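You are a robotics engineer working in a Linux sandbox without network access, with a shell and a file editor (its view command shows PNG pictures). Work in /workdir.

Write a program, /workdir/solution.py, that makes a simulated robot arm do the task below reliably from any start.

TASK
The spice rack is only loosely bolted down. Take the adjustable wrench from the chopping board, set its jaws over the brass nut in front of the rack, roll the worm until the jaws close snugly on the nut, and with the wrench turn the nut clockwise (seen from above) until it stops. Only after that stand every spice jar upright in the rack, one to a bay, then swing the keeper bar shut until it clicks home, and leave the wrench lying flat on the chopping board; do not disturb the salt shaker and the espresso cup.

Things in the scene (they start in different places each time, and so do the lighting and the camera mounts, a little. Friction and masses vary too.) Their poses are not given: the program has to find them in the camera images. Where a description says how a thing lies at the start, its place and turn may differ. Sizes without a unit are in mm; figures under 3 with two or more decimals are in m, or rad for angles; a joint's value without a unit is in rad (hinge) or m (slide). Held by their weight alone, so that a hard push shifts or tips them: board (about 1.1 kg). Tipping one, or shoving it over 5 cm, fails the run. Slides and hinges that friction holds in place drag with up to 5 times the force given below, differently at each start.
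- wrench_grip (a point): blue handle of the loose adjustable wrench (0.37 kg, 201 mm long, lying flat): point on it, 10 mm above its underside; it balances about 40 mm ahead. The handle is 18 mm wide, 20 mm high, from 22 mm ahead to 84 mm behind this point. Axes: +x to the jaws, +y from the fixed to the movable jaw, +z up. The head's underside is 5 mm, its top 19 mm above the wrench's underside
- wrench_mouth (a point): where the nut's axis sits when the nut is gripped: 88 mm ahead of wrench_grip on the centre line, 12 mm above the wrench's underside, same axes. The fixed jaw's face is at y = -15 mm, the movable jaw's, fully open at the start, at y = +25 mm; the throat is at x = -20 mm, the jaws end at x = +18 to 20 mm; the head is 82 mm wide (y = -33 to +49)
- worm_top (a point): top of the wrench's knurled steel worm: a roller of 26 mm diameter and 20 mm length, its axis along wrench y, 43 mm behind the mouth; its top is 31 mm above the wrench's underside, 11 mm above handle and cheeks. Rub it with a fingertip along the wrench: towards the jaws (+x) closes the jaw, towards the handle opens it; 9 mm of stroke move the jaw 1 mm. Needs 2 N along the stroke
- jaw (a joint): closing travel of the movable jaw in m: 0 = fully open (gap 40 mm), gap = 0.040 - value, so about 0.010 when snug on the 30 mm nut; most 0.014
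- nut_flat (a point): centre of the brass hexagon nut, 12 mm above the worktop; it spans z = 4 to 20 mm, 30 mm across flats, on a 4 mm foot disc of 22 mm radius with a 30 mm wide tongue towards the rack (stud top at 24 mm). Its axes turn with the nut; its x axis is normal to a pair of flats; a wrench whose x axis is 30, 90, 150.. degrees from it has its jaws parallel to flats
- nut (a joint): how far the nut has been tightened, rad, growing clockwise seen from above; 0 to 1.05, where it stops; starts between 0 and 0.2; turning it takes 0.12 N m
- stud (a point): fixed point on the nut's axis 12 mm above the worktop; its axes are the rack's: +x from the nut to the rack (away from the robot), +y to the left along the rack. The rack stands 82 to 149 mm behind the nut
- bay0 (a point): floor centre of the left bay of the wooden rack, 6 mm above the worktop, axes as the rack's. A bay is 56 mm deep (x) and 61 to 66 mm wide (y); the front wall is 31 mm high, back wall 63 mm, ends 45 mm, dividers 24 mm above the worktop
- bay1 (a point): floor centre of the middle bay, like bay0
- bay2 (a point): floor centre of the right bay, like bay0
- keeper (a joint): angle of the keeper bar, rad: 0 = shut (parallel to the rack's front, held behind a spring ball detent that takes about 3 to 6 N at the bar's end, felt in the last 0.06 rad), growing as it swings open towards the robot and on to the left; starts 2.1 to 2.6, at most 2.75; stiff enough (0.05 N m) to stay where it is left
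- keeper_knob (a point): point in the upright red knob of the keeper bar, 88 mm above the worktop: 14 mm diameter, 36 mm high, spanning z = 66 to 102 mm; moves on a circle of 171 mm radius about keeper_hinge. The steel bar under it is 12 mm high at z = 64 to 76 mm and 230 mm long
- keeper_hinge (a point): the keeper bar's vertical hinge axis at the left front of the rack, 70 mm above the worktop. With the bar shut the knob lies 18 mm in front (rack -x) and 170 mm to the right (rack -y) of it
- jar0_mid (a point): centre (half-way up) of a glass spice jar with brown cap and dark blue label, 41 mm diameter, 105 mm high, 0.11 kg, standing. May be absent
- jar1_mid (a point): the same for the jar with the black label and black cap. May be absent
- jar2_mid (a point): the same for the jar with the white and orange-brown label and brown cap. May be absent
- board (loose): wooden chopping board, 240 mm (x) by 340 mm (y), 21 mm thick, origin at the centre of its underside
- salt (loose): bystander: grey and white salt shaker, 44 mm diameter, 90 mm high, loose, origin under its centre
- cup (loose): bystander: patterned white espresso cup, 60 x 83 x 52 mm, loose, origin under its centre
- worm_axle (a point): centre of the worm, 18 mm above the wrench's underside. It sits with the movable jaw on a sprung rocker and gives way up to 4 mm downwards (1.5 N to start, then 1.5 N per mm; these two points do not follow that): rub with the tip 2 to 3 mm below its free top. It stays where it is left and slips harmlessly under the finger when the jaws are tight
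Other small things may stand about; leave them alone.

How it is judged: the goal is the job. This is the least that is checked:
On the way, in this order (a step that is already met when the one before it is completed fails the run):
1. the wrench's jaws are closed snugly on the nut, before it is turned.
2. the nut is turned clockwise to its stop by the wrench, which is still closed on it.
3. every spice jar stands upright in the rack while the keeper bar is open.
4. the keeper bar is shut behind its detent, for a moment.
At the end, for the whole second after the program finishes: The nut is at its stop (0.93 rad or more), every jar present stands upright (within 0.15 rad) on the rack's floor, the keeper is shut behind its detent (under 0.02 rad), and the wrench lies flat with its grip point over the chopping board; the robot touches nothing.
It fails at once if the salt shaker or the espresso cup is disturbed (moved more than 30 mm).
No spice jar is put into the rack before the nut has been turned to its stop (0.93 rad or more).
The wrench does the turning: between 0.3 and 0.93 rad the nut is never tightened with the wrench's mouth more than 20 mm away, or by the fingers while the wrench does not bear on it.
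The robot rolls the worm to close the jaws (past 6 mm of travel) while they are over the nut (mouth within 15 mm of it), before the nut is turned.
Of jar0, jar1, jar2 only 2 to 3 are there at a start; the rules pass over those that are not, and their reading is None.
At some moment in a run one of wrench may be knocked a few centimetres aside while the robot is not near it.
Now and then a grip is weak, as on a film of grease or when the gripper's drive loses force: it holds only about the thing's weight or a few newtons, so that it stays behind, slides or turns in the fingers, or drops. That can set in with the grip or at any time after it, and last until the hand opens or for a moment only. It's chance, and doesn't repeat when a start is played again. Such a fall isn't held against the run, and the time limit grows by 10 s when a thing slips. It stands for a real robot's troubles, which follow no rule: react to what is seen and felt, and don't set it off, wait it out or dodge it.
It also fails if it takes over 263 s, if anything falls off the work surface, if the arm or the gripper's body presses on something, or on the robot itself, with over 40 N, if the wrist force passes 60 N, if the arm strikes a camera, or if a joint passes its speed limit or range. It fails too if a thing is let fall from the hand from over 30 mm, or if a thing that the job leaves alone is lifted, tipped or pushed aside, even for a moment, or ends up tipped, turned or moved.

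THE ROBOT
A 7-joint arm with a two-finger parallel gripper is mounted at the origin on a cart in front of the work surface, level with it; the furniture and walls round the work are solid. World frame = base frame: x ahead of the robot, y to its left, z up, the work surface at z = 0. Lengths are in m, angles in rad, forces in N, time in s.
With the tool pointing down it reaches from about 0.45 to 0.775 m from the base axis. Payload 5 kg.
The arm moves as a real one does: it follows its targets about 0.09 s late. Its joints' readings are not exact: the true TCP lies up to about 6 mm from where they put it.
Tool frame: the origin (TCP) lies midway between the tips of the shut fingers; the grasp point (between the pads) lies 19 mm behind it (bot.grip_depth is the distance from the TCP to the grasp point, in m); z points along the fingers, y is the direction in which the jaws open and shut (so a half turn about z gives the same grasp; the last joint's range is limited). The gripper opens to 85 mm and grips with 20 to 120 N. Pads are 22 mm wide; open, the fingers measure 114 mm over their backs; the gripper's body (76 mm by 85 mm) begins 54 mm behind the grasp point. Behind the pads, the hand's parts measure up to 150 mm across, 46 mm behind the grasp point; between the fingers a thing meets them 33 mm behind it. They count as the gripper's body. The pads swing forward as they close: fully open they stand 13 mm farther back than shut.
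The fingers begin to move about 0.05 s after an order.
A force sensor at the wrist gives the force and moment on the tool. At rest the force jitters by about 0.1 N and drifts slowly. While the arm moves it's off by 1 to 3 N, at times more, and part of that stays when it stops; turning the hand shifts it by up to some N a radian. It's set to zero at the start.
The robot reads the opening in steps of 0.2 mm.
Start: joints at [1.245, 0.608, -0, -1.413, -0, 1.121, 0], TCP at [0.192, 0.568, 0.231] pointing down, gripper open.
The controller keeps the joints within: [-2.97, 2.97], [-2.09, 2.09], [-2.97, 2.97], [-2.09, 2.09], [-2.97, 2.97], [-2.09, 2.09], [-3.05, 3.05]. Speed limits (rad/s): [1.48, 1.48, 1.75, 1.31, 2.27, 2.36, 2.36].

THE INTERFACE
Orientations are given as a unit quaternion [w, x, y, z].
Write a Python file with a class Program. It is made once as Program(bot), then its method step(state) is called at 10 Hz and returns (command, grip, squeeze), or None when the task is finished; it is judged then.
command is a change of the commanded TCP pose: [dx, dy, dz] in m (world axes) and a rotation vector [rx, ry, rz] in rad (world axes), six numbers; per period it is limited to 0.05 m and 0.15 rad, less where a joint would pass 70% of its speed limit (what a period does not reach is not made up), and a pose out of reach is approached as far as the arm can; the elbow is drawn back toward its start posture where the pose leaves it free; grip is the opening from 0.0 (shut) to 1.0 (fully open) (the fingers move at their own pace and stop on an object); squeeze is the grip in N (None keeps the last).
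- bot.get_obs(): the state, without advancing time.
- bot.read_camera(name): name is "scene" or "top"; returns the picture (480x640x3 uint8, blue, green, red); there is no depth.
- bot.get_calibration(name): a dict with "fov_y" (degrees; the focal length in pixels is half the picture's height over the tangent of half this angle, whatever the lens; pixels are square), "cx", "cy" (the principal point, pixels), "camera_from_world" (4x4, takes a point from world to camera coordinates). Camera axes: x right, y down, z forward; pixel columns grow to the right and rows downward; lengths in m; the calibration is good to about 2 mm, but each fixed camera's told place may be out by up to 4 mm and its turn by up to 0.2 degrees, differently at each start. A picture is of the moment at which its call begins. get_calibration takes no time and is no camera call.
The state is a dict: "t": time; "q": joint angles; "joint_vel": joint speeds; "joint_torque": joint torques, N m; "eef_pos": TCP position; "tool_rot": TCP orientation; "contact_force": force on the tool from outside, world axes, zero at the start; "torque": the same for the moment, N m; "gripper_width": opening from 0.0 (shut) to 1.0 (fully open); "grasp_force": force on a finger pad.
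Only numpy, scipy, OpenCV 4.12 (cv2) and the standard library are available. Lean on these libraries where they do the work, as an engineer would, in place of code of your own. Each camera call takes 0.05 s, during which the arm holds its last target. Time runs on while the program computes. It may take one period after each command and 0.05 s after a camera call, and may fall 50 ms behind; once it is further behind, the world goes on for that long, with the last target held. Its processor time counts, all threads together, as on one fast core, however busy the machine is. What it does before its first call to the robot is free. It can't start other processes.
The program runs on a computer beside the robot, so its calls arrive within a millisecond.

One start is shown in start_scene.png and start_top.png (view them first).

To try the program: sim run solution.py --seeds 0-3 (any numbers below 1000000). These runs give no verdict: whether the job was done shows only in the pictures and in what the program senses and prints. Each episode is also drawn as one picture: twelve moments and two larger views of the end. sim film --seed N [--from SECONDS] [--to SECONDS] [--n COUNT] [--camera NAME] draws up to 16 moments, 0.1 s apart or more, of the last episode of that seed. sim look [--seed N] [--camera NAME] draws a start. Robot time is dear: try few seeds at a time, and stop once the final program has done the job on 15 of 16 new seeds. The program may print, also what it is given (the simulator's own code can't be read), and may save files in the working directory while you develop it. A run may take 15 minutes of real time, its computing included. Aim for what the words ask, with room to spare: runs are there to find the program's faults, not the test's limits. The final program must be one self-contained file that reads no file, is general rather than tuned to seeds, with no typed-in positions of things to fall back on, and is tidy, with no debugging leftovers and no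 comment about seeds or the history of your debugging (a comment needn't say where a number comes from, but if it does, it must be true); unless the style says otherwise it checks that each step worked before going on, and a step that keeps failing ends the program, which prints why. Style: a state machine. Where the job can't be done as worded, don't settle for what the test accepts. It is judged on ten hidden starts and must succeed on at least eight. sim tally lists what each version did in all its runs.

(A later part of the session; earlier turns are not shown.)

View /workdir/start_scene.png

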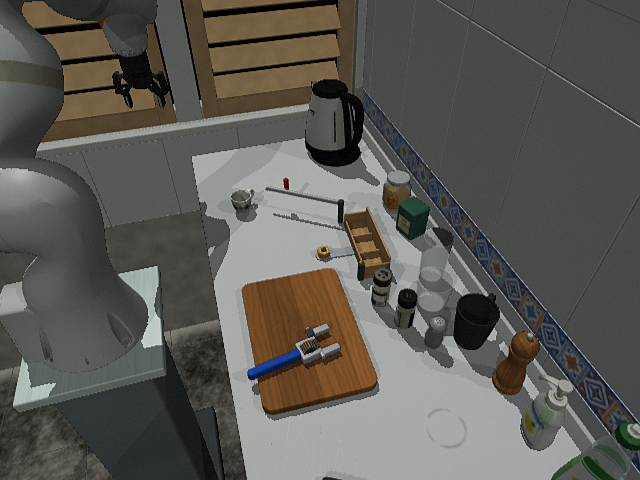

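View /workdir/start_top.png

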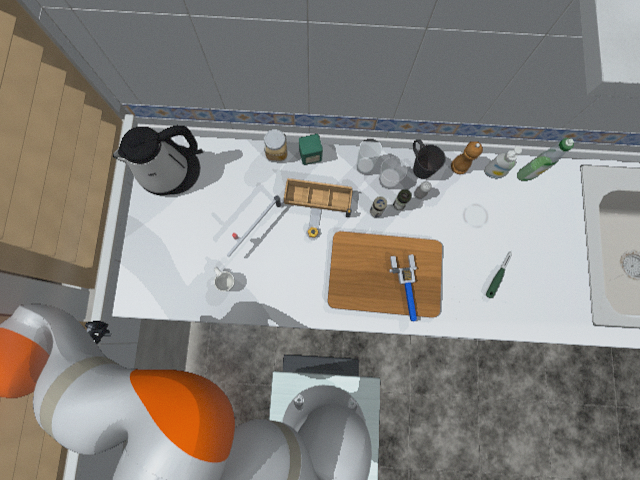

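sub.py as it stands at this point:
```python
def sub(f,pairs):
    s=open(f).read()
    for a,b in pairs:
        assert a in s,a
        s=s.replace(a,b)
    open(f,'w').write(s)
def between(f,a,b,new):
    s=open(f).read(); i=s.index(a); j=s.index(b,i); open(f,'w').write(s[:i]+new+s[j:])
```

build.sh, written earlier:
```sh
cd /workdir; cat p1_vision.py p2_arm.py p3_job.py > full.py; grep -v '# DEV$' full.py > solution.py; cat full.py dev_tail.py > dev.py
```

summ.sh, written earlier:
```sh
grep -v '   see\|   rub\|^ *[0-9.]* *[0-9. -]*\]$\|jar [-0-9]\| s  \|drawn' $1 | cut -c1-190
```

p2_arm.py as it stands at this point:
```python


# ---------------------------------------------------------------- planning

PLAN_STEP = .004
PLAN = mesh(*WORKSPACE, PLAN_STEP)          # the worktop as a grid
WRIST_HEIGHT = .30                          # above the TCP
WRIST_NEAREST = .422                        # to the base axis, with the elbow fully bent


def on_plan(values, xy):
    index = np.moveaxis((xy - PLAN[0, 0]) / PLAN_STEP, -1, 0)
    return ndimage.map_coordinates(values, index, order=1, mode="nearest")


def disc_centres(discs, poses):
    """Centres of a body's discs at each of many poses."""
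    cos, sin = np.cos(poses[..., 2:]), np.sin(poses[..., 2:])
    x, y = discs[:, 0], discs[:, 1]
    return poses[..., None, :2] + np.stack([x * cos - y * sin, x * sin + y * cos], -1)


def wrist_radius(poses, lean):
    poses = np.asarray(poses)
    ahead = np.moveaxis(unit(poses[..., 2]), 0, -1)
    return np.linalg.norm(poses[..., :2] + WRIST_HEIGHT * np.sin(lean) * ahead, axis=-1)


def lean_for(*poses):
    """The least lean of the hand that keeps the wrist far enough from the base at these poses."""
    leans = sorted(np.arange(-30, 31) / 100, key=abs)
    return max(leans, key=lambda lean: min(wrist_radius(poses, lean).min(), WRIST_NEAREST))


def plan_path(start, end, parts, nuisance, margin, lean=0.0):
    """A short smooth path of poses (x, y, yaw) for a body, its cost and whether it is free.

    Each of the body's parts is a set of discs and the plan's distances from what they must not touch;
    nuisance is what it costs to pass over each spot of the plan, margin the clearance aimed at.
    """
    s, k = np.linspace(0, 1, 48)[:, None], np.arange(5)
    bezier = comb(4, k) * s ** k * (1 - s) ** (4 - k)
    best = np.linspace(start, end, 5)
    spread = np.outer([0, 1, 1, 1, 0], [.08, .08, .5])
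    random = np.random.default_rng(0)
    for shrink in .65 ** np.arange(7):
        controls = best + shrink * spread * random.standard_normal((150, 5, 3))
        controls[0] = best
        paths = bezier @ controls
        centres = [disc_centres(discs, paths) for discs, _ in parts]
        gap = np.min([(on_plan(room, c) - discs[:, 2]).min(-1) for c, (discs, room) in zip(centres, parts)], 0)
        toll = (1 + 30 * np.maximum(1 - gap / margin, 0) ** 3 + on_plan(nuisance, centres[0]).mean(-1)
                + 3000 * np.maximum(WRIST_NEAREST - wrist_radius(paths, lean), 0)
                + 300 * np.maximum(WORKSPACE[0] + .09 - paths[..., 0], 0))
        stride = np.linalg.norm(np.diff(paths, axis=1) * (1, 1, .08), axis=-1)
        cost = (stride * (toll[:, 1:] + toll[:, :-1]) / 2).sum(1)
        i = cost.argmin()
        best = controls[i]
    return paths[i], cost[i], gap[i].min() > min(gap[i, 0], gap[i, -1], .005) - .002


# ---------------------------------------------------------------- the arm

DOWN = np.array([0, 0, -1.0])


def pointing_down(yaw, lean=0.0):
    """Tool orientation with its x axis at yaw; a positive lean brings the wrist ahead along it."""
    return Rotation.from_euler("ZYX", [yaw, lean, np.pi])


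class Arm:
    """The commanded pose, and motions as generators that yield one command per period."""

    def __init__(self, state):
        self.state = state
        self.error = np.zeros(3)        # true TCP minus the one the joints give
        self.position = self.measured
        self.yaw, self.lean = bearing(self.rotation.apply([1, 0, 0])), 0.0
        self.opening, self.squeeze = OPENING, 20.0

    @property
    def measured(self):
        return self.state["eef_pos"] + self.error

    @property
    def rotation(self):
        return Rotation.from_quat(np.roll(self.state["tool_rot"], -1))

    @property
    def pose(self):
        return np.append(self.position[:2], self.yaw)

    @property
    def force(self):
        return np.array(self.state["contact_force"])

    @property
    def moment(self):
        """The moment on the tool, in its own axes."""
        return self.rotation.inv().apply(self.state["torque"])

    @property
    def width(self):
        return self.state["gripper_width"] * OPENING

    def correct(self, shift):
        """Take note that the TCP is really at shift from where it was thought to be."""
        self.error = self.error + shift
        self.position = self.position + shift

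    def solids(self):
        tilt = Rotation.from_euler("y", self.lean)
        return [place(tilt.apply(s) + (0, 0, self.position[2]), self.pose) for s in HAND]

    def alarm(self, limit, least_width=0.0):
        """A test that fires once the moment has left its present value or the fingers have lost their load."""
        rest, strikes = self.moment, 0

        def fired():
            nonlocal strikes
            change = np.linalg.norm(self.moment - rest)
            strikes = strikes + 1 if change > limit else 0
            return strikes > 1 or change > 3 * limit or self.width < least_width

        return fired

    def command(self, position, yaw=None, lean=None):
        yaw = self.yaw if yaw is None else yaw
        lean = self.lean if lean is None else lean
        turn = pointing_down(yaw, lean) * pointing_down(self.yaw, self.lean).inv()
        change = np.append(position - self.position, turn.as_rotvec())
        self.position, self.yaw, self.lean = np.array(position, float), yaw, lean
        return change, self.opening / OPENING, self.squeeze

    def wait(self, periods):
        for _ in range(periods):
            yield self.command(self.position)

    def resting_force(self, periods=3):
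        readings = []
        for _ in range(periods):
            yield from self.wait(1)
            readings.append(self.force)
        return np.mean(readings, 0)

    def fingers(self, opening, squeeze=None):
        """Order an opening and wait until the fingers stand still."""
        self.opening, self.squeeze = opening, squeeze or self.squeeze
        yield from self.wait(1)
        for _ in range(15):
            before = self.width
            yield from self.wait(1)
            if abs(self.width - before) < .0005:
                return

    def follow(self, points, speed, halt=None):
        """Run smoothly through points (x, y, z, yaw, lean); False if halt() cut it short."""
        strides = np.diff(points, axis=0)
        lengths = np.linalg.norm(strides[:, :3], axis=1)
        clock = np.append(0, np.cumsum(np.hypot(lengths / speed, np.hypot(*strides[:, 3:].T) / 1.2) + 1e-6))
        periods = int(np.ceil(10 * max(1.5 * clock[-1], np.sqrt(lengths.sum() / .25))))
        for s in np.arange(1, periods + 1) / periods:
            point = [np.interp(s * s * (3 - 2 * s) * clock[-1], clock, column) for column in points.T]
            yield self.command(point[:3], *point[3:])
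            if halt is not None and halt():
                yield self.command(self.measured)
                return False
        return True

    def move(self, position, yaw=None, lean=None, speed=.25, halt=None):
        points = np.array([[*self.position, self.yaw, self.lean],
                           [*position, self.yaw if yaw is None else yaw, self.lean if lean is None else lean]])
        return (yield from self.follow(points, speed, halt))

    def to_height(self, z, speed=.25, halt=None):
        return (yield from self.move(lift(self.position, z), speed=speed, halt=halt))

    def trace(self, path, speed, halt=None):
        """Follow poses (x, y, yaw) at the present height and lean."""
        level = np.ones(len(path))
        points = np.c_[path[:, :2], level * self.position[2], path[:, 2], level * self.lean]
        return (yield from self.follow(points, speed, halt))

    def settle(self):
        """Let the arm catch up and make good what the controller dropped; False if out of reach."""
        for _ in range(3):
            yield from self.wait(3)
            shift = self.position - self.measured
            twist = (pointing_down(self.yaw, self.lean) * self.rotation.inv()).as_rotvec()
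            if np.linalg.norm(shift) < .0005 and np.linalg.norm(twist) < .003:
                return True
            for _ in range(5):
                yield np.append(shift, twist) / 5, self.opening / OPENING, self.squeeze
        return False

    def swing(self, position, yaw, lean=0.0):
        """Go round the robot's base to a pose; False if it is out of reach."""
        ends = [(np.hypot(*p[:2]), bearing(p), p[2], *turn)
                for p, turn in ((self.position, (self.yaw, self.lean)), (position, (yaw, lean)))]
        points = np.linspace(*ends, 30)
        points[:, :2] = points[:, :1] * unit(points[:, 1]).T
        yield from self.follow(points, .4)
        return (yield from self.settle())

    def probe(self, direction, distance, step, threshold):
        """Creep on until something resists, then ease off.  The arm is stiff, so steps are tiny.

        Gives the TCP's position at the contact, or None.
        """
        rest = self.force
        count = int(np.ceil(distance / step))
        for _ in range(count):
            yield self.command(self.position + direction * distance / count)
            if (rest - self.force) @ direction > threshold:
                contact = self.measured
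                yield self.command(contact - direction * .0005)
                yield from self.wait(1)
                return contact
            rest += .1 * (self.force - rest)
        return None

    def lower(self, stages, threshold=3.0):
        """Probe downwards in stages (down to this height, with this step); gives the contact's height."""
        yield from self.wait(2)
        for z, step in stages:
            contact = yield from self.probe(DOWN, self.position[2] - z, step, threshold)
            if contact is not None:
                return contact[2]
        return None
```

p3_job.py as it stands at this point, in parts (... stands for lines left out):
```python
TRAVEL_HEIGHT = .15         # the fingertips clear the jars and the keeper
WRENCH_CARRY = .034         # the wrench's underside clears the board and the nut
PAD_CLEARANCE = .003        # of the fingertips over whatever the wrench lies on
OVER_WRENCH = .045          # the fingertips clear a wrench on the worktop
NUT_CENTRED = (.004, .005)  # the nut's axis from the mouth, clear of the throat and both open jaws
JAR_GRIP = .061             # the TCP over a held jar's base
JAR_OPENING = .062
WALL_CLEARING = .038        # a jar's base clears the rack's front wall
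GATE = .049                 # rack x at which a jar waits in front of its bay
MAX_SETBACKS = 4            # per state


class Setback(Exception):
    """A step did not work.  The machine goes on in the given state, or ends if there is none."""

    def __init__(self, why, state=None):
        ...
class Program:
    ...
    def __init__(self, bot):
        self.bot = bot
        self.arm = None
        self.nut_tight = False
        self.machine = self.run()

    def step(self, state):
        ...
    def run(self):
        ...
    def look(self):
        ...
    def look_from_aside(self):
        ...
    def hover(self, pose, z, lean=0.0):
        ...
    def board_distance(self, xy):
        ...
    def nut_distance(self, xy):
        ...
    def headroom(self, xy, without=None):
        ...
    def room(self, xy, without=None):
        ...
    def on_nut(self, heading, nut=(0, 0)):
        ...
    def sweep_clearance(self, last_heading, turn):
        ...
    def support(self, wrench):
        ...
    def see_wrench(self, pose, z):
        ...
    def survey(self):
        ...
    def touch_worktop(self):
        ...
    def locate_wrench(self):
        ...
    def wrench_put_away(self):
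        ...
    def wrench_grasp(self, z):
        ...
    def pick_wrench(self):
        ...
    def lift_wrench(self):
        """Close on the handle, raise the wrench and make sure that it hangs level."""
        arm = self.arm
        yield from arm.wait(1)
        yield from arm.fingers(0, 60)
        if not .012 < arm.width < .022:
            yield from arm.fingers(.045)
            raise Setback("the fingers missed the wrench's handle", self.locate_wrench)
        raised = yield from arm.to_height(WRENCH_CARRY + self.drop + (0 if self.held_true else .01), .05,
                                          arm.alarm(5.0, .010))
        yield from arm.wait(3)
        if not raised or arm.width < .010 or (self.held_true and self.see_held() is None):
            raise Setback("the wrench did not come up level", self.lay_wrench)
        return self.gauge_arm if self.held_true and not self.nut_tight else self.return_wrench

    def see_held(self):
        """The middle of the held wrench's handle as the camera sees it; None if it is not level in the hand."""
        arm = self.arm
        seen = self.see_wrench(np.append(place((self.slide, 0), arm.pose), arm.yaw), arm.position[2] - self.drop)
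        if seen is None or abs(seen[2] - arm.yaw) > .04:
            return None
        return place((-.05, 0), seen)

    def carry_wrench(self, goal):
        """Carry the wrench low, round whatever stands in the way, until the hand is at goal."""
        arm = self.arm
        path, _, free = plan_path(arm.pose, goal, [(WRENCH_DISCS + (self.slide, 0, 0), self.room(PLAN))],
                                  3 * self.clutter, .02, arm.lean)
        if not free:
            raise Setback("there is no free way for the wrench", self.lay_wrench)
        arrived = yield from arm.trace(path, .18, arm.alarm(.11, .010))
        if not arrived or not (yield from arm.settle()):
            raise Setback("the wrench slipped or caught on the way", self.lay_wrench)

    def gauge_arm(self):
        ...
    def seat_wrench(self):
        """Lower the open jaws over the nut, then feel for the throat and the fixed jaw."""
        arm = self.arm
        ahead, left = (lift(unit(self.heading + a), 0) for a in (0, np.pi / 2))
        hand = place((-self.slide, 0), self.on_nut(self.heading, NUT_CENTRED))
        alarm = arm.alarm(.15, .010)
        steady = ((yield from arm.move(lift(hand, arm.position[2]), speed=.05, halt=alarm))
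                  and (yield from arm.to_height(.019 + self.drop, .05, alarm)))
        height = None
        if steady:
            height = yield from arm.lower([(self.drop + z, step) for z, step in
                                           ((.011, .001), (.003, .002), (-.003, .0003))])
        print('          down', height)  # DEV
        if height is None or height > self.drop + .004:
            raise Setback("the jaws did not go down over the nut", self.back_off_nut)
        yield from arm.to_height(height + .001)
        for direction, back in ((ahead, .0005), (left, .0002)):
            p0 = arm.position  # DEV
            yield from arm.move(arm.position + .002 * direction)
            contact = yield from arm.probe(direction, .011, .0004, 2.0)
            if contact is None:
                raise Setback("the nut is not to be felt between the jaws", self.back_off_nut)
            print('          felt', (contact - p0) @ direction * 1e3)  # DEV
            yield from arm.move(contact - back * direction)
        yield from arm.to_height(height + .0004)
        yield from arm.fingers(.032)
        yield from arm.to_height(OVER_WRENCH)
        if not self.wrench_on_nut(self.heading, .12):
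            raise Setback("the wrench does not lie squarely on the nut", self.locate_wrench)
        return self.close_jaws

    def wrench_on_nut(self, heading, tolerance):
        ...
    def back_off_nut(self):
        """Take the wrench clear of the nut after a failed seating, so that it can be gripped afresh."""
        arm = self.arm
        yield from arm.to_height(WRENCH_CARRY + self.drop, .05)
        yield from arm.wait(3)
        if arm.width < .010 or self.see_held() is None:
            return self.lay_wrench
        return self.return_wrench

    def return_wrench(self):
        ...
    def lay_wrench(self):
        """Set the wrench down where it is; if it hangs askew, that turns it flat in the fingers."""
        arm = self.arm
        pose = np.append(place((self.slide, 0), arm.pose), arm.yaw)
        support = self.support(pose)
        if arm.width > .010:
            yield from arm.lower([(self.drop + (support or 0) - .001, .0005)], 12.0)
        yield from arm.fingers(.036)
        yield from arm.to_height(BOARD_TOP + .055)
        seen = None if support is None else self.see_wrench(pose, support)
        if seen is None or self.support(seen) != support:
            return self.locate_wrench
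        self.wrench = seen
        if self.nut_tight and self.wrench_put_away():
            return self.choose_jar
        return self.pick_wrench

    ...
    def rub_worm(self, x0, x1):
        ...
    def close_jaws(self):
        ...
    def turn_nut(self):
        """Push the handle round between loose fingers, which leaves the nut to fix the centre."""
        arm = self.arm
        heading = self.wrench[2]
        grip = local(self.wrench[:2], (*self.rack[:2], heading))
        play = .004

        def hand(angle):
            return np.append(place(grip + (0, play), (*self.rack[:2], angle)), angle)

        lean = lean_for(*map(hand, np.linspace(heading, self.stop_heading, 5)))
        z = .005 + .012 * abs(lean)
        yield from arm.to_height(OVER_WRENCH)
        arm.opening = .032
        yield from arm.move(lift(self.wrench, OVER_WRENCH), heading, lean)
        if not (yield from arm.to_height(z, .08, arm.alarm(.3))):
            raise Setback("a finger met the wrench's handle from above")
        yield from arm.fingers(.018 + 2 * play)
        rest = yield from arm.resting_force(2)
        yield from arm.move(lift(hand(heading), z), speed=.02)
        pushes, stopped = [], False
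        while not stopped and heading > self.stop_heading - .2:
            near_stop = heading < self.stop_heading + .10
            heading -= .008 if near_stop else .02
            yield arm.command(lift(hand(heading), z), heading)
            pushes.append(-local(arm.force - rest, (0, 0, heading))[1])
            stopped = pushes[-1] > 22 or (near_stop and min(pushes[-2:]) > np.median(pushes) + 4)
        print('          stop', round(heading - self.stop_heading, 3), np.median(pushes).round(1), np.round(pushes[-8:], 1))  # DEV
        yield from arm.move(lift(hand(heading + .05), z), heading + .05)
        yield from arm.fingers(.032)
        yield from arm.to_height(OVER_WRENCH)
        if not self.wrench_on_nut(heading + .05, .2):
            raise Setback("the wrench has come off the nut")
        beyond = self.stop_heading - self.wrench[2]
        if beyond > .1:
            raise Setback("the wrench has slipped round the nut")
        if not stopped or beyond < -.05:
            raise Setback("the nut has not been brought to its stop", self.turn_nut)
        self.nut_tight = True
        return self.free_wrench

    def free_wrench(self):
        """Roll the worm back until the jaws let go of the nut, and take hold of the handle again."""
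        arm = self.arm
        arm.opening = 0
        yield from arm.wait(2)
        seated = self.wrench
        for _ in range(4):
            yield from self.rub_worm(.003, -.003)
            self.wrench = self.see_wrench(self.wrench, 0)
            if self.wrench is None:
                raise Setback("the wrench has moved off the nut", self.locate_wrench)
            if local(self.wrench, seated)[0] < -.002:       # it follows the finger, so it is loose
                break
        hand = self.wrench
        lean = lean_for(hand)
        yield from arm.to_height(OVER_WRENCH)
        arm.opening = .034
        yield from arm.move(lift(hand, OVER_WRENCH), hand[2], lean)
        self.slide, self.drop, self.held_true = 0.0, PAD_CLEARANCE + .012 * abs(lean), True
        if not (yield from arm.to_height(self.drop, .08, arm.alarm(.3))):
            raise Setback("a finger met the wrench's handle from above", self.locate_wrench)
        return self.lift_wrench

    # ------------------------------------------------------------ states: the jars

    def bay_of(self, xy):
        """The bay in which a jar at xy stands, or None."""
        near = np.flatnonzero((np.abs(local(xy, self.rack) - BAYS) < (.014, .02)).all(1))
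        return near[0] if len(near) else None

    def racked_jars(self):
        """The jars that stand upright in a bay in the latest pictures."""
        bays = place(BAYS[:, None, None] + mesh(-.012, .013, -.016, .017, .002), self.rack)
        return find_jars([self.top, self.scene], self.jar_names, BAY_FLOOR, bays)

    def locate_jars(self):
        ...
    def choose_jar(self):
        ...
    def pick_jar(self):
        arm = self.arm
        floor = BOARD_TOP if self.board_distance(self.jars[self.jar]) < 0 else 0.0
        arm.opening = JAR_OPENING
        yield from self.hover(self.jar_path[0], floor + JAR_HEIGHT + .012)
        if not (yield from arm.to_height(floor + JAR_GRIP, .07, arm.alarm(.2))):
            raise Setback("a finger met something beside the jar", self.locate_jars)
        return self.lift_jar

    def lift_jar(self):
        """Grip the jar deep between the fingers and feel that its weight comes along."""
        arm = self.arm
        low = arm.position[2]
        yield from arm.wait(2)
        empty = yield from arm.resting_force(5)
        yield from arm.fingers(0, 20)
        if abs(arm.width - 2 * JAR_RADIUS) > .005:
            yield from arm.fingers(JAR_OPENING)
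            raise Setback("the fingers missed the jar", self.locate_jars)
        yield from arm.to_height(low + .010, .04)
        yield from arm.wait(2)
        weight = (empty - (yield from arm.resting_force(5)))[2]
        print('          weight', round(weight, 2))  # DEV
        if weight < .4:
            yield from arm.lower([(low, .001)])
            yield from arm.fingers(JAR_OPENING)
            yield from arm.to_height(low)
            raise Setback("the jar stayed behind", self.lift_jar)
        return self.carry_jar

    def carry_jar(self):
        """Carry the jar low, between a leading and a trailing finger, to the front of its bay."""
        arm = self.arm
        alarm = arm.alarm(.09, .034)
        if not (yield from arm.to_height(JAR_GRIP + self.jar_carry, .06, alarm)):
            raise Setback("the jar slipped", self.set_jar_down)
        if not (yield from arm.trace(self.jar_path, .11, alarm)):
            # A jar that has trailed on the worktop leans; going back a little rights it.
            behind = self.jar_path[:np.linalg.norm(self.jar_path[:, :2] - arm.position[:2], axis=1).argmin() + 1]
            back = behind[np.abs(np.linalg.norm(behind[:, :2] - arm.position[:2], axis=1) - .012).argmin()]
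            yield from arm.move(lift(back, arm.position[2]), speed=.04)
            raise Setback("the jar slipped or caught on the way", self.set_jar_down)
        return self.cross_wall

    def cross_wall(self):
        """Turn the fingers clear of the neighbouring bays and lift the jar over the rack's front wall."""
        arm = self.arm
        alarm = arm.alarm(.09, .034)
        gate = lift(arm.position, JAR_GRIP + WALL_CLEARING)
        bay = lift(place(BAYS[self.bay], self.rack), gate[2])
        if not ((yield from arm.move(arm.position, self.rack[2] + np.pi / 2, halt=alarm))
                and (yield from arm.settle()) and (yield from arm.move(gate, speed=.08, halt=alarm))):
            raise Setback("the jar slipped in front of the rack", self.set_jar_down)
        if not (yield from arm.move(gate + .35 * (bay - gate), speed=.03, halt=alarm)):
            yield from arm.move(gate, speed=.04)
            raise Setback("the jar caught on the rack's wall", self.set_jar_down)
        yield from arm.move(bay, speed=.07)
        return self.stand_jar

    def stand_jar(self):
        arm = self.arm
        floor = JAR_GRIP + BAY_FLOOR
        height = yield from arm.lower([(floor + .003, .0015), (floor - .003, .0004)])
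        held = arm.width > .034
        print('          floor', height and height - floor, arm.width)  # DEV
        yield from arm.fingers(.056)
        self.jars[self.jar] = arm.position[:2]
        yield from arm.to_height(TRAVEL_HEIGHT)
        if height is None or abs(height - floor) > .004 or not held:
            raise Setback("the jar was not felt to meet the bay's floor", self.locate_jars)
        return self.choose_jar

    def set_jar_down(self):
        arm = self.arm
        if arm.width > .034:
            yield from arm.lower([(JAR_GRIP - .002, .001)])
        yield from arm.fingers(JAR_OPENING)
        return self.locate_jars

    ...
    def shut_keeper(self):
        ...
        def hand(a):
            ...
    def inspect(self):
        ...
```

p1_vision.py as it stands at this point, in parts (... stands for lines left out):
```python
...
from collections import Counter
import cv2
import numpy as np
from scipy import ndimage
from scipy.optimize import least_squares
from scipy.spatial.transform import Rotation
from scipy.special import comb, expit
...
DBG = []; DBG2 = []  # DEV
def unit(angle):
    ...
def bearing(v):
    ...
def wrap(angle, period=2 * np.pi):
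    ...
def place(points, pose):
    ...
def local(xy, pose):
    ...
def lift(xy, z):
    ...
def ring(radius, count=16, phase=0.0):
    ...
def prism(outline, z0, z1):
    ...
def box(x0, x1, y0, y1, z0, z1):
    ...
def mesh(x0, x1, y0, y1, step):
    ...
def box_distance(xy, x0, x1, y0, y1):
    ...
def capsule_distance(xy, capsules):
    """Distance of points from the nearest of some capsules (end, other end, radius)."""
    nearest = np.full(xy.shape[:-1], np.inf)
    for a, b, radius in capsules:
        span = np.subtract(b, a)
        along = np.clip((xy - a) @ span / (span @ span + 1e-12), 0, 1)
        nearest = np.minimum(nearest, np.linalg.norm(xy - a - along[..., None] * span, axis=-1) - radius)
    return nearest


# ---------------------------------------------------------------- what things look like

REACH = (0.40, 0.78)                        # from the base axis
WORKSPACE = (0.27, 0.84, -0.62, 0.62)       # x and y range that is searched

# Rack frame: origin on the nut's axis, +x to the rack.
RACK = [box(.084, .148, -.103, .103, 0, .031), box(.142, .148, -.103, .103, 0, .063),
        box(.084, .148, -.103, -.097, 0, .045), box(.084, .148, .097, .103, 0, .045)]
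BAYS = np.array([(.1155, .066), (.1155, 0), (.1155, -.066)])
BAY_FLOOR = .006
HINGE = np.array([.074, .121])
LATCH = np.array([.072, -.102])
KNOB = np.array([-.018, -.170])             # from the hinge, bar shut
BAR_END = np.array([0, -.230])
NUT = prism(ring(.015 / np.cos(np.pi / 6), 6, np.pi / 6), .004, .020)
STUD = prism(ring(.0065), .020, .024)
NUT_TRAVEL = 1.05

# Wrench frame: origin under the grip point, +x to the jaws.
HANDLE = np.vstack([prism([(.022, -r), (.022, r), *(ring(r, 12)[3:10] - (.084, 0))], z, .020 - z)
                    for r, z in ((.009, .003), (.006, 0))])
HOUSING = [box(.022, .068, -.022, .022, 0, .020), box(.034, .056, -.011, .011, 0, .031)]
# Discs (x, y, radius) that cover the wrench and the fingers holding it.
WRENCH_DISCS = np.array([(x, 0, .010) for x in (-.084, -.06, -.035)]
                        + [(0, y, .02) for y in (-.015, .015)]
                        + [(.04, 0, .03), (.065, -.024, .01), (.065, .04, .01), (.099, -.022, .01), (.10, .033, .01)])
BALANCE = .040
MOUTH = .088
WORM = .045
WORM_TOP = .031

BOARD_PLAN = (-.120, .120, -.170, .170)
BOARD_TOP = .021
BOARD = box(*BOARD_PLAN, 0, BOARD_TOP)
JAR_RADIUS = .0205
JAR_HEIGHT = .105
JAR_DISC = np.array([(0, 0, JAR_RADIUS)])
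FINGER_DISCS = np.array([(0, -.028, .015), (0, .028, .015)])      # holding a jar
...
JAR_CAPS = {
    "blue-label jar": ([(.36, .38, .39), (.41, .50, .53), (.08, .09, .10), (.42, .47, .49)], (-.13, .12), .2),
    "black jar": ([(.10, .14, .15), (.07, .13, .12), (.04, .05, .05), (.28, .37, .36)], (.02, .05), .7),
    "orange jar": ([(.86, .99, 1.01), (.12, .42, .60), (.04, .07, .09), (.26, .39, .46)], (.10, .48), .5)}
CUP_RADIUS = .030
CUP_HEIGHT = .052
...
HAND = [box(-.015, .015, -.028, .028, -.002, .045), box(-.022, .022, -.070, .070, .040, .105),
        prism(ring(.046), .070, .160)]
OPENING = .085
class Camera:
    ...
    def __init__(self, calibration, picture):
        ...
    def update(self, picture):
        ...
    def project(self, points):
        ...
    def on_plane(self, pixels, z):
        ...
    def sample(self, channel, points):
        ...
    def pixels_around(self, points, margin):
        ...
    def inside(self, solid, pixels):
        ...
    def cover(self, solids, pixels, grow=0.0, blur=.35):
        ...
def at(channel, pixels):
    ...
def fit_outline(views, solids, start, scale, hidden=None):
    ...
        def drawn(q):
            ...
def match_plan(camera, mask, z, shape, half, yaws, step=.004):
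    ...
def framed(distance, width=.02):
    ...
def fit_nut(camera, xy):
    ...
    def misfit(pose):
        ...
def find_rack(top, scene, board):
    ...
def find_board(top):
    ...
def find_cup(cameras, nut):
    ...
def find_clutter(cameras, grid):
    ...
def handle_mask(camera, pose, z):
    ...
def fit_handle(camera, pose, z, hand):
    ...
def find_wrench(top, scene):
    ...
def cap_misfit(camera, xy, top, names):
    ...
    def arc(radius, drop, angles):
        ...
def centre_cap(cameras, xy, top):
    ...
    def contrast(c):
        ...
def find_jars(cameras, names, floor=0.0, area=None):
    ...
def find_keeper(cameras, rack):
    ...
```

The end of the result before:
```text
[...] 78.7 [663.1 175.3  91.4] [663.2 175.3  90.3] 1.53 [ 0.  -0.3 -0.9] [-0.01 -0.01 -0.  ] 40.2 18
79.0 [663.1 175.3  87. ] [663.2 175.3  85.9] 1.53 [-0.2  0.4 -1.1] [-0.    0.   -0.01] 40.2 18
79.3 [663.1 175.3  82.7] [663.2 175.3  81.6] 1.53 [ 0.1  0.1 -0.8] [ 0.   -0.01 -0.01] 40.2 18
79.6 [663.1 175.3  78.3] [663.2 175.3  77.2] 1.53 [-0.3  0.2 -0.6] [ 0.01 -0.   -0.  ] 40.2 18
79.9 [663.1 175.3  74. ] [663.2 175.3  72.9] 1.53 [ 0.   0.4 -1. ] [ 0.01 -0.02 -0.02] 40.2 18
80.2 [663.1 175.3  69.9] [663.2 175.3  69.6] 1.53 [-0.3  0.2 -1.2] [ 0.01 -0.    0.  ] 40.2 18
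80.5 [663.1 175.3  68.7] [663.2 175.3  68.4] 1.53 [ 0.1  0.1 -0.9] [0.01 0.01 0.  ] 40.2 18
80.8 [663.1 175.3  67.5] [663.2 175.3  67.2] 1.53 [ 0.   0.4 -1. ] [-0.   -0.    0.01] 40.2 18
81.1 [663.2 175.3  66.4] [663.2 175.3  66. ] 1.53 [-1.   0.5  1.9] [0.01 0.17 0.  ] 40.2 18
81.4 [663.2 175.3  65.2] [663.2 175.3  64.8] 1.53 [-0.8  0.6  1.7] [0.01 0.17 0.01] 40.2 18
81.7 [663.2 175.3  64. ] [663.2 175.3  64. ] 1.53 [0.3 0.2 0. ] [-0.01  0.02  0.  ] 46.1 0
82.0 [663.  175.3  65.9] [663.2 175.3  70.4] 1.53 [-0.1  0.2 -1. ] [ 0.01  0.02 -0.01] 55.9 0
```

```bash
cd /workdir; grep -A3 ' turn_nut' r1.txt | cut -c1-120; python3 - <<'E'
import pickle,numpy as np
np.set_printoptions(suppress=True,linewidth=220,precision=1)
for k,a,b in (('0.06419',38,52),('0.02321',39,47),('0.04502',45,52)):
    log,pics=pickle.load(open(f'logs/{k}.pkl','rb'))
    r=[(c[1],st['contact_force'][:2]@[np.sin(c[1]),-np.cos(c[1])],st['contact_force'][:2]@[np.cos(c[1]),np.sin(c[1])],st['gripper_width']*85) for st,c in log if c and a<st['t']<b and abs(c[2]-.026)<1e-4]
    r=np.array(r)[-34:]; print(k); print((r[:,0]*100)); print(r[:,1]); print(r[:,2]); print(r[:,3])
E
```

```text
      37.8 s  turn_nut
              stop -0.124 6.2 [ 8.   9.7  9.9  9.9 10.2  9.9 10.3 10.5]
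              see [ 4.8 -1.3 42.8] 0.9
      48.6 s  free_wrench
--
      46.5 s  turn_nut
              stop -0.074 4.8 [ 4.5  5.2  5.4  5.5  6.9  7.4  8.9 10.6]
              see [ 2.9  1.5 10.8] 0.91
      56.3 s  free_wrench
--
      38.2 s  turn_nut
              stop -0.053 2.8 [2.8 2.7 3.  3.9 5.3 6.2 7.  8.2]
              see [ 1.4  2.3 -3.7] 0.91
      47.7 s  free_wrench
--
      90.5 s  turn_nut
              stop -0.053 2.0 [1.7 1.1 1.6 2.  3.9 5.  6.6 7.4]
              see [ 1.7  2.5 -9. ] 0.9
     100.0 s  free_wrench
--
      49.4 s  turn_nut
              stop -0.035 3.8 [ 4.2  4.2  3.6  3.5  4.9  6.9  8.8 10.2]
              see [  4.5   1.4 -21.6] 0.91
      58.8 s  free_wrench
--
      37.0 s  turn_nut
              stop -0.042 5.7 [ 6.6  6.9  6.6  6.8  6.9  8.8  9.8 10.8]
              see [  3.6   1.7 -17.9] 0.91
      46.8 s  free_wrench
0.06419
[74.4 72.4 70.4 68.4 66.4 64.4 63.6 62.8 62.  61.2 60.4 59.6 58.8 58.  57.2 56.4 55.6 54.8 54.  53.2 52.4 51.6 50.8 50.  49.2 48.4 47.6 46.8 46.  45.2 44.4 43.6 46.1 48.6]
[ 6.5  6.2  6.3  6.1  7.   6.8  6.3  6.3  6.6  6.4  6.4  6.2  6.1  5.8  6.4  6.   6.3  6.4  6.4  6.6  6.5  6.3  7.2  8.1  8.4 10.2 10.4 10.4 10.7 10.3 10.7 11.   6.9  2.3]
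[ 0.3  0.8  0.1  0.   0.1  0.4  0.   0.6  0.7  0.5  0.9  0.7  0.6  0.7  0.4  0.3  0.5  0.6  0.6  0.4 -0.   0.1  0.   0.2  0.5  0.5  1.   0.8  0.2  0.5 -0.1 -0.4 -0.7  0.2]
[25.9 25.9 25.9 25.9 25.9 25.9 25.9 25.9 25.9 25.9 25.9 25.9 25.9 25.9 25.9 25.9 25.9 25.9 25.9 25.9 25.9 25.9 26.1 26.1 26.1 26.1 26.1 26.1 26.1 26.1 26.1 26.1 26.1 26.1]
0.02321
[-13.8 -15.8 -17.8 -19.8 -21.8 -23.8 -25.8 -27.8 -29.8 -31.8 -33.8 -35.8 -37.8 -39.8 -40.6 -41.4 -42.2 -43.  -43.8 -44.6 -45.4 -46.2 -47.  -47.8 -48.6 -49.4 -50.2 -51.  -51.8 -52.6 -53.4 -54.2 -51.7 -49.2]
[ 6.4  6.9  7.2  7.1  6.9  7.1  7.   7.4  7.5  7.4  8.   8.3  8.1  8.2  7.8  8.   8.   7.7  8.3  8.5  8.1  8.5  8.3  8.3  8.3  8.2  8.8  8.6  8.7 10.1 10.1 12.6  6.   1. ]
[ 0.4 -0.2 -0.5 -0.7 -0.1 -0.4 -0.3 -0.5 -0.3 -0.6 -0.8 -0.9 -0.1 -0.8 -1.  -1.2 -1.4 -1.3 -1.2 -1.2 -1.2 -1.2 -1.4 -1.3 -1.2 -1.2 -1.2 -1.4 -1.  -1.5 -1.5 -1.6 -2.4 -1.9]
[26.1 26.1 26.1 26.1 26.1 26.1 26.1 26.1 26.1 26.1 26.1 26.1 26.1 26.1 26.1 26.1 26.1 26.1 26.1 26.1 26.1 26.1 26.1 26.1 26.1 26.1 26.1 26.1 26.1 26.1 26.1 26.1 26.1 25.9]
0.04502
[-31.7 -33.7 -35.7 -37.7 -39.7 -41.7 -43.7 -45.7 -47.7 -49.7 -51.7 -53.7 -54.5 -55.3 -56.1 -56.9 -57.7 -58.5 -59.3 -60.1 -60.9 -61.7 -62.5 -63.3 -64.1 -64.9 -65.7 -66.5 -67.3 -68.1 -68.9 -69.7 -67.2 -64.7]
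[ 7.8  8.6  8.5  8.3  8.6  8.3  8.3  8.5  8.6  7.9  8.3  8.6  8.5  7.9  8.2  7.8  8.4  8.7  8.3  8.3  7.6  8.4  8.8  8.5  8.4  8.6  8.2  8.1  9.7 11.2 11.5 12.9  6.3  1.4]
[-1.1 -1.4 -2.  -1.4 -1.7 -1.6 -1.5 -1.8 -1.6 -1.7 -2.1 -2.1 -2.4 -1.8 -2.  -1.5 -1.6 -1.1 -1.8 -1.2 -1.7 -1.1 -1.8 -1.7 -1.5 -1.8 -2.1 -1.3 -0.8 -1.3 -1.8 -1.2 -2.2 -2.2]
[26.1 26.1 26.1 26.1 26.1 26.1 26.1 26.1 26.1 26.1 26.1 26.1 26.1 26.1 26.1 26.1 26.1 26.1 26.1 26.1 26.1 26.1 26.1 26.1 26.1 26.1 26.1 26.1 26.1 26.1 26.1 26.1 26.1 25.9]
```

```bash
cd /workdir; python3 - <<'E'
from sub import *
between('p2_arm.py','    def alarm(','    def command(','''    def alarm(self, limit, holding=False):
        """A test that fires once the moment has left its present value or, if holding, the grip has faded."""
        rest, pinch, width, strikes = self.moment, self.pinch, self.width, 0

        def fired():
            nonlocal strikes
            change = np.linalg.norm(self.moment - rest)
            strikes = strikes + 1 if change > limit else 0
            faded = self.pinch < .7 * pinch or self.width < width - .005
            return strikes > 1 or change > 3 * limit or (holding and faded)

        return fired

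''')
sub('p2_arm.py',[('''    def correct(self''','''    @property
    def pinch(self):
        return self.state["grasp_force"]

    def correct(self''')])
between('p2_arm.py','    def lower(','        return None\n','')
s=open('p2_arm.py').read()
assert s.endswith('        return None\n\n        return None\n')
s=s[:-len('        return None\n')]+'''    def lower(self, stages, threshold=3.0):
        """Probe downwards in stages (down to this height, with this step); gives the contact's height.

        A contact counts only if it is felt a second time, as the force reading can jump.
        """
        yield from self.wait(2)
        for z, step in stages:
            while self.position[2] > z + .0001:
                if (yield from self.probe(DOWN, self.position[2] - z, step, threshold)) is not None:
                    yield from self.wait(1)
                    contact = yield from self.probe(DOWN, .0018, .0003, threshold)
                    if contact is not None:
                        return contact[2]
        return None
'''
open('p2_arm.py','w').write(s)
sub('p3_job.py',[("MAX_SETBACKS = 4 ","MAX_SETBACKS = 5 "),
("arm.fingers(0, 60)","arm.fingers(0, 100)"),
('''        raised = yield from arm.to_height(WRENCH_CARRY + self.drop + (0 if self.held_true else .01), .05,
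                                          arm.alarm(5.0, .010))
        yield from arm.wait(3)
        if not raised or arm.width < .010 or (self.held_true and self.see_held() is None):
''','''        height = WRENCH_CARRY + self.drop + (0 if self.held_true else .01)
        raised = yield from arm.to_height(height, .05, arm.alarm(np.inf, holding=True))
        yield from arm.wait(3)
        if not raised or not self.wrench_in_hand() or (self.held_true and self.see_held() is None):
'''),
('''    def see_held(self):''','''    def wrench_in_hand(self):
        return self.arm.width > .010

    def see_held(self):'''),
("arm.alarm(.11, .010)","arm.alarm(.11, holding=True)"),
("arm.alarm(.15, .010)","arm.alarm(.15, holding=True)"),
("arm.alarm(.09, .034)","arm.alarm(.09, holding=True)"),
("height > self.drop + .004:","height > self.drop + .010:"),
("        if arm.width < .010 or self.see_held()","        if not self.wrench_in_hand() or self.see_held()"),
('''        """Set the wrench down where it is; if it hangs askew, that turns it flat in the fingers."""''','''        """Set the wrench down where it is; if it hangs askew, an eased grip lets it turn flat."""'''),
('''        if arm.width > .010:
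            yield from arm.lower([(self.drop + (support or 0) - .001, .0005)], 12.0)
''','''        if self.wrench_in_hand():
            flat = self.drop + (support or 0)
            height = yield from arm.lower([(flat - .002, .0005)])
            if height is not None and height > flat + .003:
                yield from arm.fingers(HANDLE_WIDTH - .0005)
                print('          eased', height - flat, arm.width, arm.pinch)  # DEV
                yield from arm.probe(DOWN, arm.position[2] - flat, .001, 12.0)
                print('          laid', arm.position[2] - flat)  # DEV
'''),
("arm.fingers(.018 + 2 * play)","arm.fingers(HANDLE_WIDTH + 2 * play)"),
("        self.nut_tight = False\n","        self.nut_tight = False\n        self.pushes = []        # on the handle while the nut turns\n"),
("pushes, stopped = [], False","pushes, stopped = self.pushes, False"),
("np.median(pushes) + 4)","np.median(pushes[-25:]) + 2.5)"),
('''        height = yield from arm.lower([(floor + .003, .0015), (floor - .003, .0004)])
        held = arm.width > .034
''','''        height = None
        yield from arm.wait(1)
        if self.jar_in_hand():
            height = yield from arm.lower([(floor + .003, .0015), (floor - .003, .0004)], 2.0)
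'''),
(" or abs(height - floor) > .004 or not held:"," or abs(height - floor) > .004:"),
('''        if arm.width > .034:
            yield from arm.lower([(JAR_GRIP - .002, .001)])''','''        yield from arm.wait(2)
        if self.jar_in_hand():
            floor = BOARD_TOP if self.board_distance(arm.position) < 0 else 0.0
            yield from arm.lower([(floor + JAR_GRIP, .001)])'''),
('''        if abs(arm.width - 2 * JAR_RADIUS) > .005:''','''        if not self.jar_in_hand():'''),
('''    def racked_jars(self):''','''    def jar_in_hand(self):
        return abs(self.arm.width - 2 * JAR_RADIUS) < .005

    def floor_at(self, xy):
        return BOARD_TOP if self.board_distance(xy) < 0 else 0.0

    def racked_jars(self):'''),
("floor = BOARD_TOP if self.board_distance(self.jars[self.jar]) < 0 else 0.0","floor = self.floor_at(self.jars[self.jar])"),
('''            floor = BOARD_TOP if self.board_distance(arm.position) < 0 else 0.0
            yield from arm.lower([(floor + JAR_GRIP, .001)])''','''            yield from arm.lower([(self.floor_at(arm.position) + JAR_GRIP, .001)])'''),
('''        yield from arm.to_height(low + .010, .04)
        yield from arm.wait(2)
''','''        slipping = arm.alarm(np.inf, holding=True)
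        yield from arm.to_height(low + .010, .04)
        yield from arm.wait(2)
'''),
("if weight < .4:","if weight < .4 or slipping():"),
('"the jar stayed behind"','"the jar did not come along firmly"'),
])
sub('p1_vision.py',[("BALANCE = .040\n","HANDLE_WIDTH = .018\nBALANCE = .040\n")])
E
sh build.sh; tail -22 p2_arm.py; sim run dev.py --seeds 103-110 > r2.txt; sh summ.sh r2.txt | grep -v 'keeper \|felt\|^ *\[0\.\|fit'
```

```text
            if (rest - self.force) @ direction > threshold:
                contact = self.measured
                yield self.command(contact - direction * .0005)
                yield from self.wait(1)
                return contact
            rest += .1 * (self.force - rest)
        return None

    def lower(self, stages, threshold=3.0):
        """Probe downwards in stages (down to this height, with this step); gives the contact's height.

        A contact counts only if it is felt a second time, as the force reading can jump.
        """
        yield from self.wait(2)
        for z, step in stages:
            while self.position[2] > z + .0001:
                if (yield from self.probe(DOWN, self.position[2] - z, step, threshold)) is not None:
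                    yield from self.wait(1)
                    contact = yield from self.probe(DOWN, .0018, .0003, threshold)
                    if contact is not None:
                        return contact[2]
        return None
seed 103: ran (2.26 s, 0.76 s of it while the program computed)
  peaks (forces smoothed over 0.04 s; joint_speed as a share of its limit): {'wrist_N': 0.02, 'joint_speed': 0.0}
  printed:
              giving up: there is no room to swing the wrench between the cup and the board
    log 0.04399
seed 104: ran (161.32 s, 1.23 s of it while the program computed)
  peaks (forces smoothed over 0.04 s; joint_speed as a share of its limit): {'wrist_N': 19.75, 'joint_speed': 0.53}
  printed:
               [ 0.5414  0.1672 -0.0737] -0.151 h 0.3 [ 0.4457 -0.262  -0.0055] [ 0.4976 -0.3084  1.7115] {'blue-label jar': array([ 0.623, -0.16 ]), 'black jar': array([ 0.631, -0.34 ]), 'o
              setback: the wrench did not come up level
              down 0.0027602443053832137
              stop -0.053 2.8 [2.8 2.7 2.8 2.9 2.5 4.1 6.3 8.2]
              weight 1.11
              floor 0.0004841123170520878 0.03999180327868852
              weight 1.35
              floor -1.3447812785422064e-05 0.04019584309133489
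              weight 1.42
              floor -0.0003095378664049464 0.04019584309133489
               {'blue-label jar': array([0.1135, 0.066 ]), 'black jar': array([ 0.1136, -0.067 ]), 'orange jar': array([0.1135, 0.    ])}
               -0.010087349043605049 (array([ 0.4225, -0.2454, -0.6269]), np.float64(0.024109074167744892))
    log 0.01174
seed 105: ran (162.27 s, 1.23 s of it while the program computed)
  peaks (forces smoothed over 0.04 s; joint_speed as a share of its limit): {'wrist_N': 21.02, 'joint_speed': 0.44}
  printed:
               [ 0.5721  0.1068 -0.0025] -0.085 h 0.44 [ 0.4491 -0.2746  0.0002] [ 0.443  -0.2948 -1.1411] {'blue-label jar': array([ 0.632, -0.312]), 'black jar': array([ 0.692, -0.108]), '
              setback: the wrench did not come up level
              down 0.0031591761384066816
              stop -0.039 6.8 [ 7.1  7.9  7.6  7.9  7.8  8.8 10.4 11.5]
              weight 1.3
              floor 0.0007665452956381047 0.03999180327868852
              weight 0.35
              setback: the jar did not come along firmly
              weight 1.08
              floor 4.985223780758219e-05 0.03999180327868852
              weight 1.08
              floor 2.6027014085772127e-05 0.04019584309133489
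               {'blue-label jar': array([ 0.1165, -0.069 ]), 'black jar': array([ 0.1155, -0.002 ]), 'orange jar': array([0.1165, 0.066 ])}
               -0.019187339742552715 (array([ 0.4333, -0.2644, -0.5592]), np.float64(0.02073540609816811))
    log 0.09438
seed 106: ran (151.9 s, 1.55 s of it while the program computed)
  peaks (forces smoothed over 0.04 s; joint_speed as a share of its limit): {'wrist_N': 26.56, 'joint_speed': 0.49}
  printed:
               [ 0.5793  0.0984 -0.0161] -0.11 h 0.4 [ 0.4397 -0.2996 -0.0249] [ 0.3944 -0.3342 -0.4597] {'blue-label jar': array([ 0.68 , -0.196]), 'black jar': array([ 0.639, -0.13 ]), 'or
              down 0.003376756659117873
              stop -0.023 3.4 [4.3 4.4 3.9 4.5 4.1 6.3 8.1 9.3]
              weight 1.33
              floor 0.0004907232283859198 0.03999180327868852
              weight 1.21
              setback: the jar slipped or caught on the way
               {'black jar': array([0.1155, 0.066 ]), 'blue-label jar': array([ 0.1054, -0.2927]), 'orange jar': array([ 0.0412, -0.3448])}
              weight 1.49
              floor 0.0003837501515449593 0.03999180327868852
              weight 1.25
              floor -1.7746085057834815e-06 0.04019584309133489
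               {'blue-label jar': array([ 0.1155, -0.067 ]), 'black jar': array([0.1155, 0.066 ])}
              giving up: the orange jar is not standing anywhere
    log 0.02761
seed 107: ran (173.01 s, 1.21 s of it while the program computed)
  peaks (forces smoothed over 0.04 s; joint_speed as a share of its limit): {'wrist_N': 25.63, 'joint_speed': 0.48}
  printed:
              down 0.003414452764570173
              stop -0.065 8.2 [10.2  9.8  9.4 10.1 10.  11.4 12.3 12.9]
              setback: the wrench did not come up level
              eased 0.014394221595157984 0.017547423887587822 15.16408771276474
              laid 0.007335166332804645
               (array([ 0.4377,  0.1677, -0.3854]), np.float64(0.004323931034140845)) None
              weight 1.5
              floor -0.00018755236774885276 0.04019584309133489
              weight 1.3
              floor -4.635479931161535e-05 0.04019584309133489
              weight 1.47
              floor -0.00033130518205204407 0.04019584309133489
               {'blue-label jar': array([ 0.1155, -0.064 ]), 'black jar': array([ 0.1135, -0.001 ]), 'orange jar': array([0.1135, 0.068 ])}
               -0.008888750792888856 (array([ 0.4393, -0.2843, -0.3893]), np.float64(0.0236743143325054))
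    log 0.02058
seed 108: ran (151.72 s, 1.22 s of it while the program computed)
  peaks (forces smoothed over 0.04 s; joint_speed as a share of its limit): {'wrist_N': 19.97, 'joint_speed': 0.47}
  printed:
               [ 0.5607  0.1414 -0.0297] -0.192 h 0.3 [ 0.4616 -0.3038  0.0324] [ 0.4148 -0.2976  0.0296] {'blue-label jar': array([ 0.664, -0.099]), 'black jar': array([ 0.665, -0.269]), 'o
              down 0.0033558179332867193
              stop -0.058 9.1 [ 9.9  9.8 10.   9.5  9.3 10.8 13.1 13.8]
              weight 1.28
              floor 0.00035688908517650386 0.03999180327868852
              weight 1.44
              floor 0.00035687176101412144 0.03999180327868852
              weight 1.32
              floor -0.0004416889165675397 0.04019584309133489
               {'blue-label jar': array([0.1145, 0.065 ]), 'black jar': array([ 0.1145, -0.067 ]), 'orange jar': array([0.1145, 0.001 ])}
               -0.008644679986441216 (array([ 0.4575, -0.3054, -0.5271]), np.float64(0.02367272450371402))
    log 0.00922
seed 109: ran (146.44 s, 1.19 s of it while the program computed)
  peaks (forces smoothed over 0.04 s; joint_speed as a share of its limit): {'wrist_N': 24.77, 'joint_speed': 0.45}
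  printed:
               [ 0.5421  0.169  -0.0338] -0.138 h 1.4 [ 0.444  -0.2347 -0.0006] [ 0.4032 -0.172  -0.0322] {'blue-label jar': array([ 0.68 , -0.126]), 'black jar': array([ 0.627, -0.052]), 'o
              down 0.004108442730604001
              stop -0.025 2.4 [2.3 2.5 2.  2.4 2.6 4.2 5.5 6.8]
              weight 1.27
              floor 0.000602794521490313 0.03999180327868852
              weight 1.45
              floor 1.575004422867121e-05 0.03999180327868852
              weight 0.99
              floor 7.397692523272714e-05 0.03999180327868852
               {'blue-label jar': array([0.1155, 0.003 ]), 'black jar': array([0.1144, 0.069 ]), 'orange jar': array([ 0.1155, -0.064 ])}
               -0.00693567582158131 (array([ 0.4354, -0.2388,  0.4703]), np.float64(0.02405292161706215))
    log 0.04854
seed 110: ran (155.06 s, 1.26 s of it while the program computed)
  peaks (forces smoothed over 0.04 s; joint_speed as a share of its limit): {'wrist_N': 24.63, 'joint_speed': 0.44}
  printed:
               [ 0.5389  0.2043 -0.0037] -0.203 h 1.36 [ 0.4676 -0.1772  0.0181] [ 0.4078 -0.1729 -0.2492] {'blue-label jar': array([ 0.67 , -0.159]), 'black jar': array([ 0.646, -0.228]), '
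              down 0.004211021536053933
              stop -0.043 4.7 [4.4 5.  4.7 4.7 5.7 6.5 8.  8.2]
              weight 1.33
              floor 0.000554063891238632 0.03999180327868852
              weight 1.18
              floor 8.111610762079335e-05 0.03999180327868852
              weight 1.56
              floor 1.6326652226589244e-05 0.03999180327868852
               {'blue-label jar': array([0.1165, 0.    ]), 'black jar': array([ 0.1145, -0.061 ]), 'orange jar': array([0.1145, 0.062 ])}
               -0.007939234976992861 (array([ 0.4677, -0.2022,  0.7687]), np.float64(0.0234339951318117))
    log 0.02676
8 run
```

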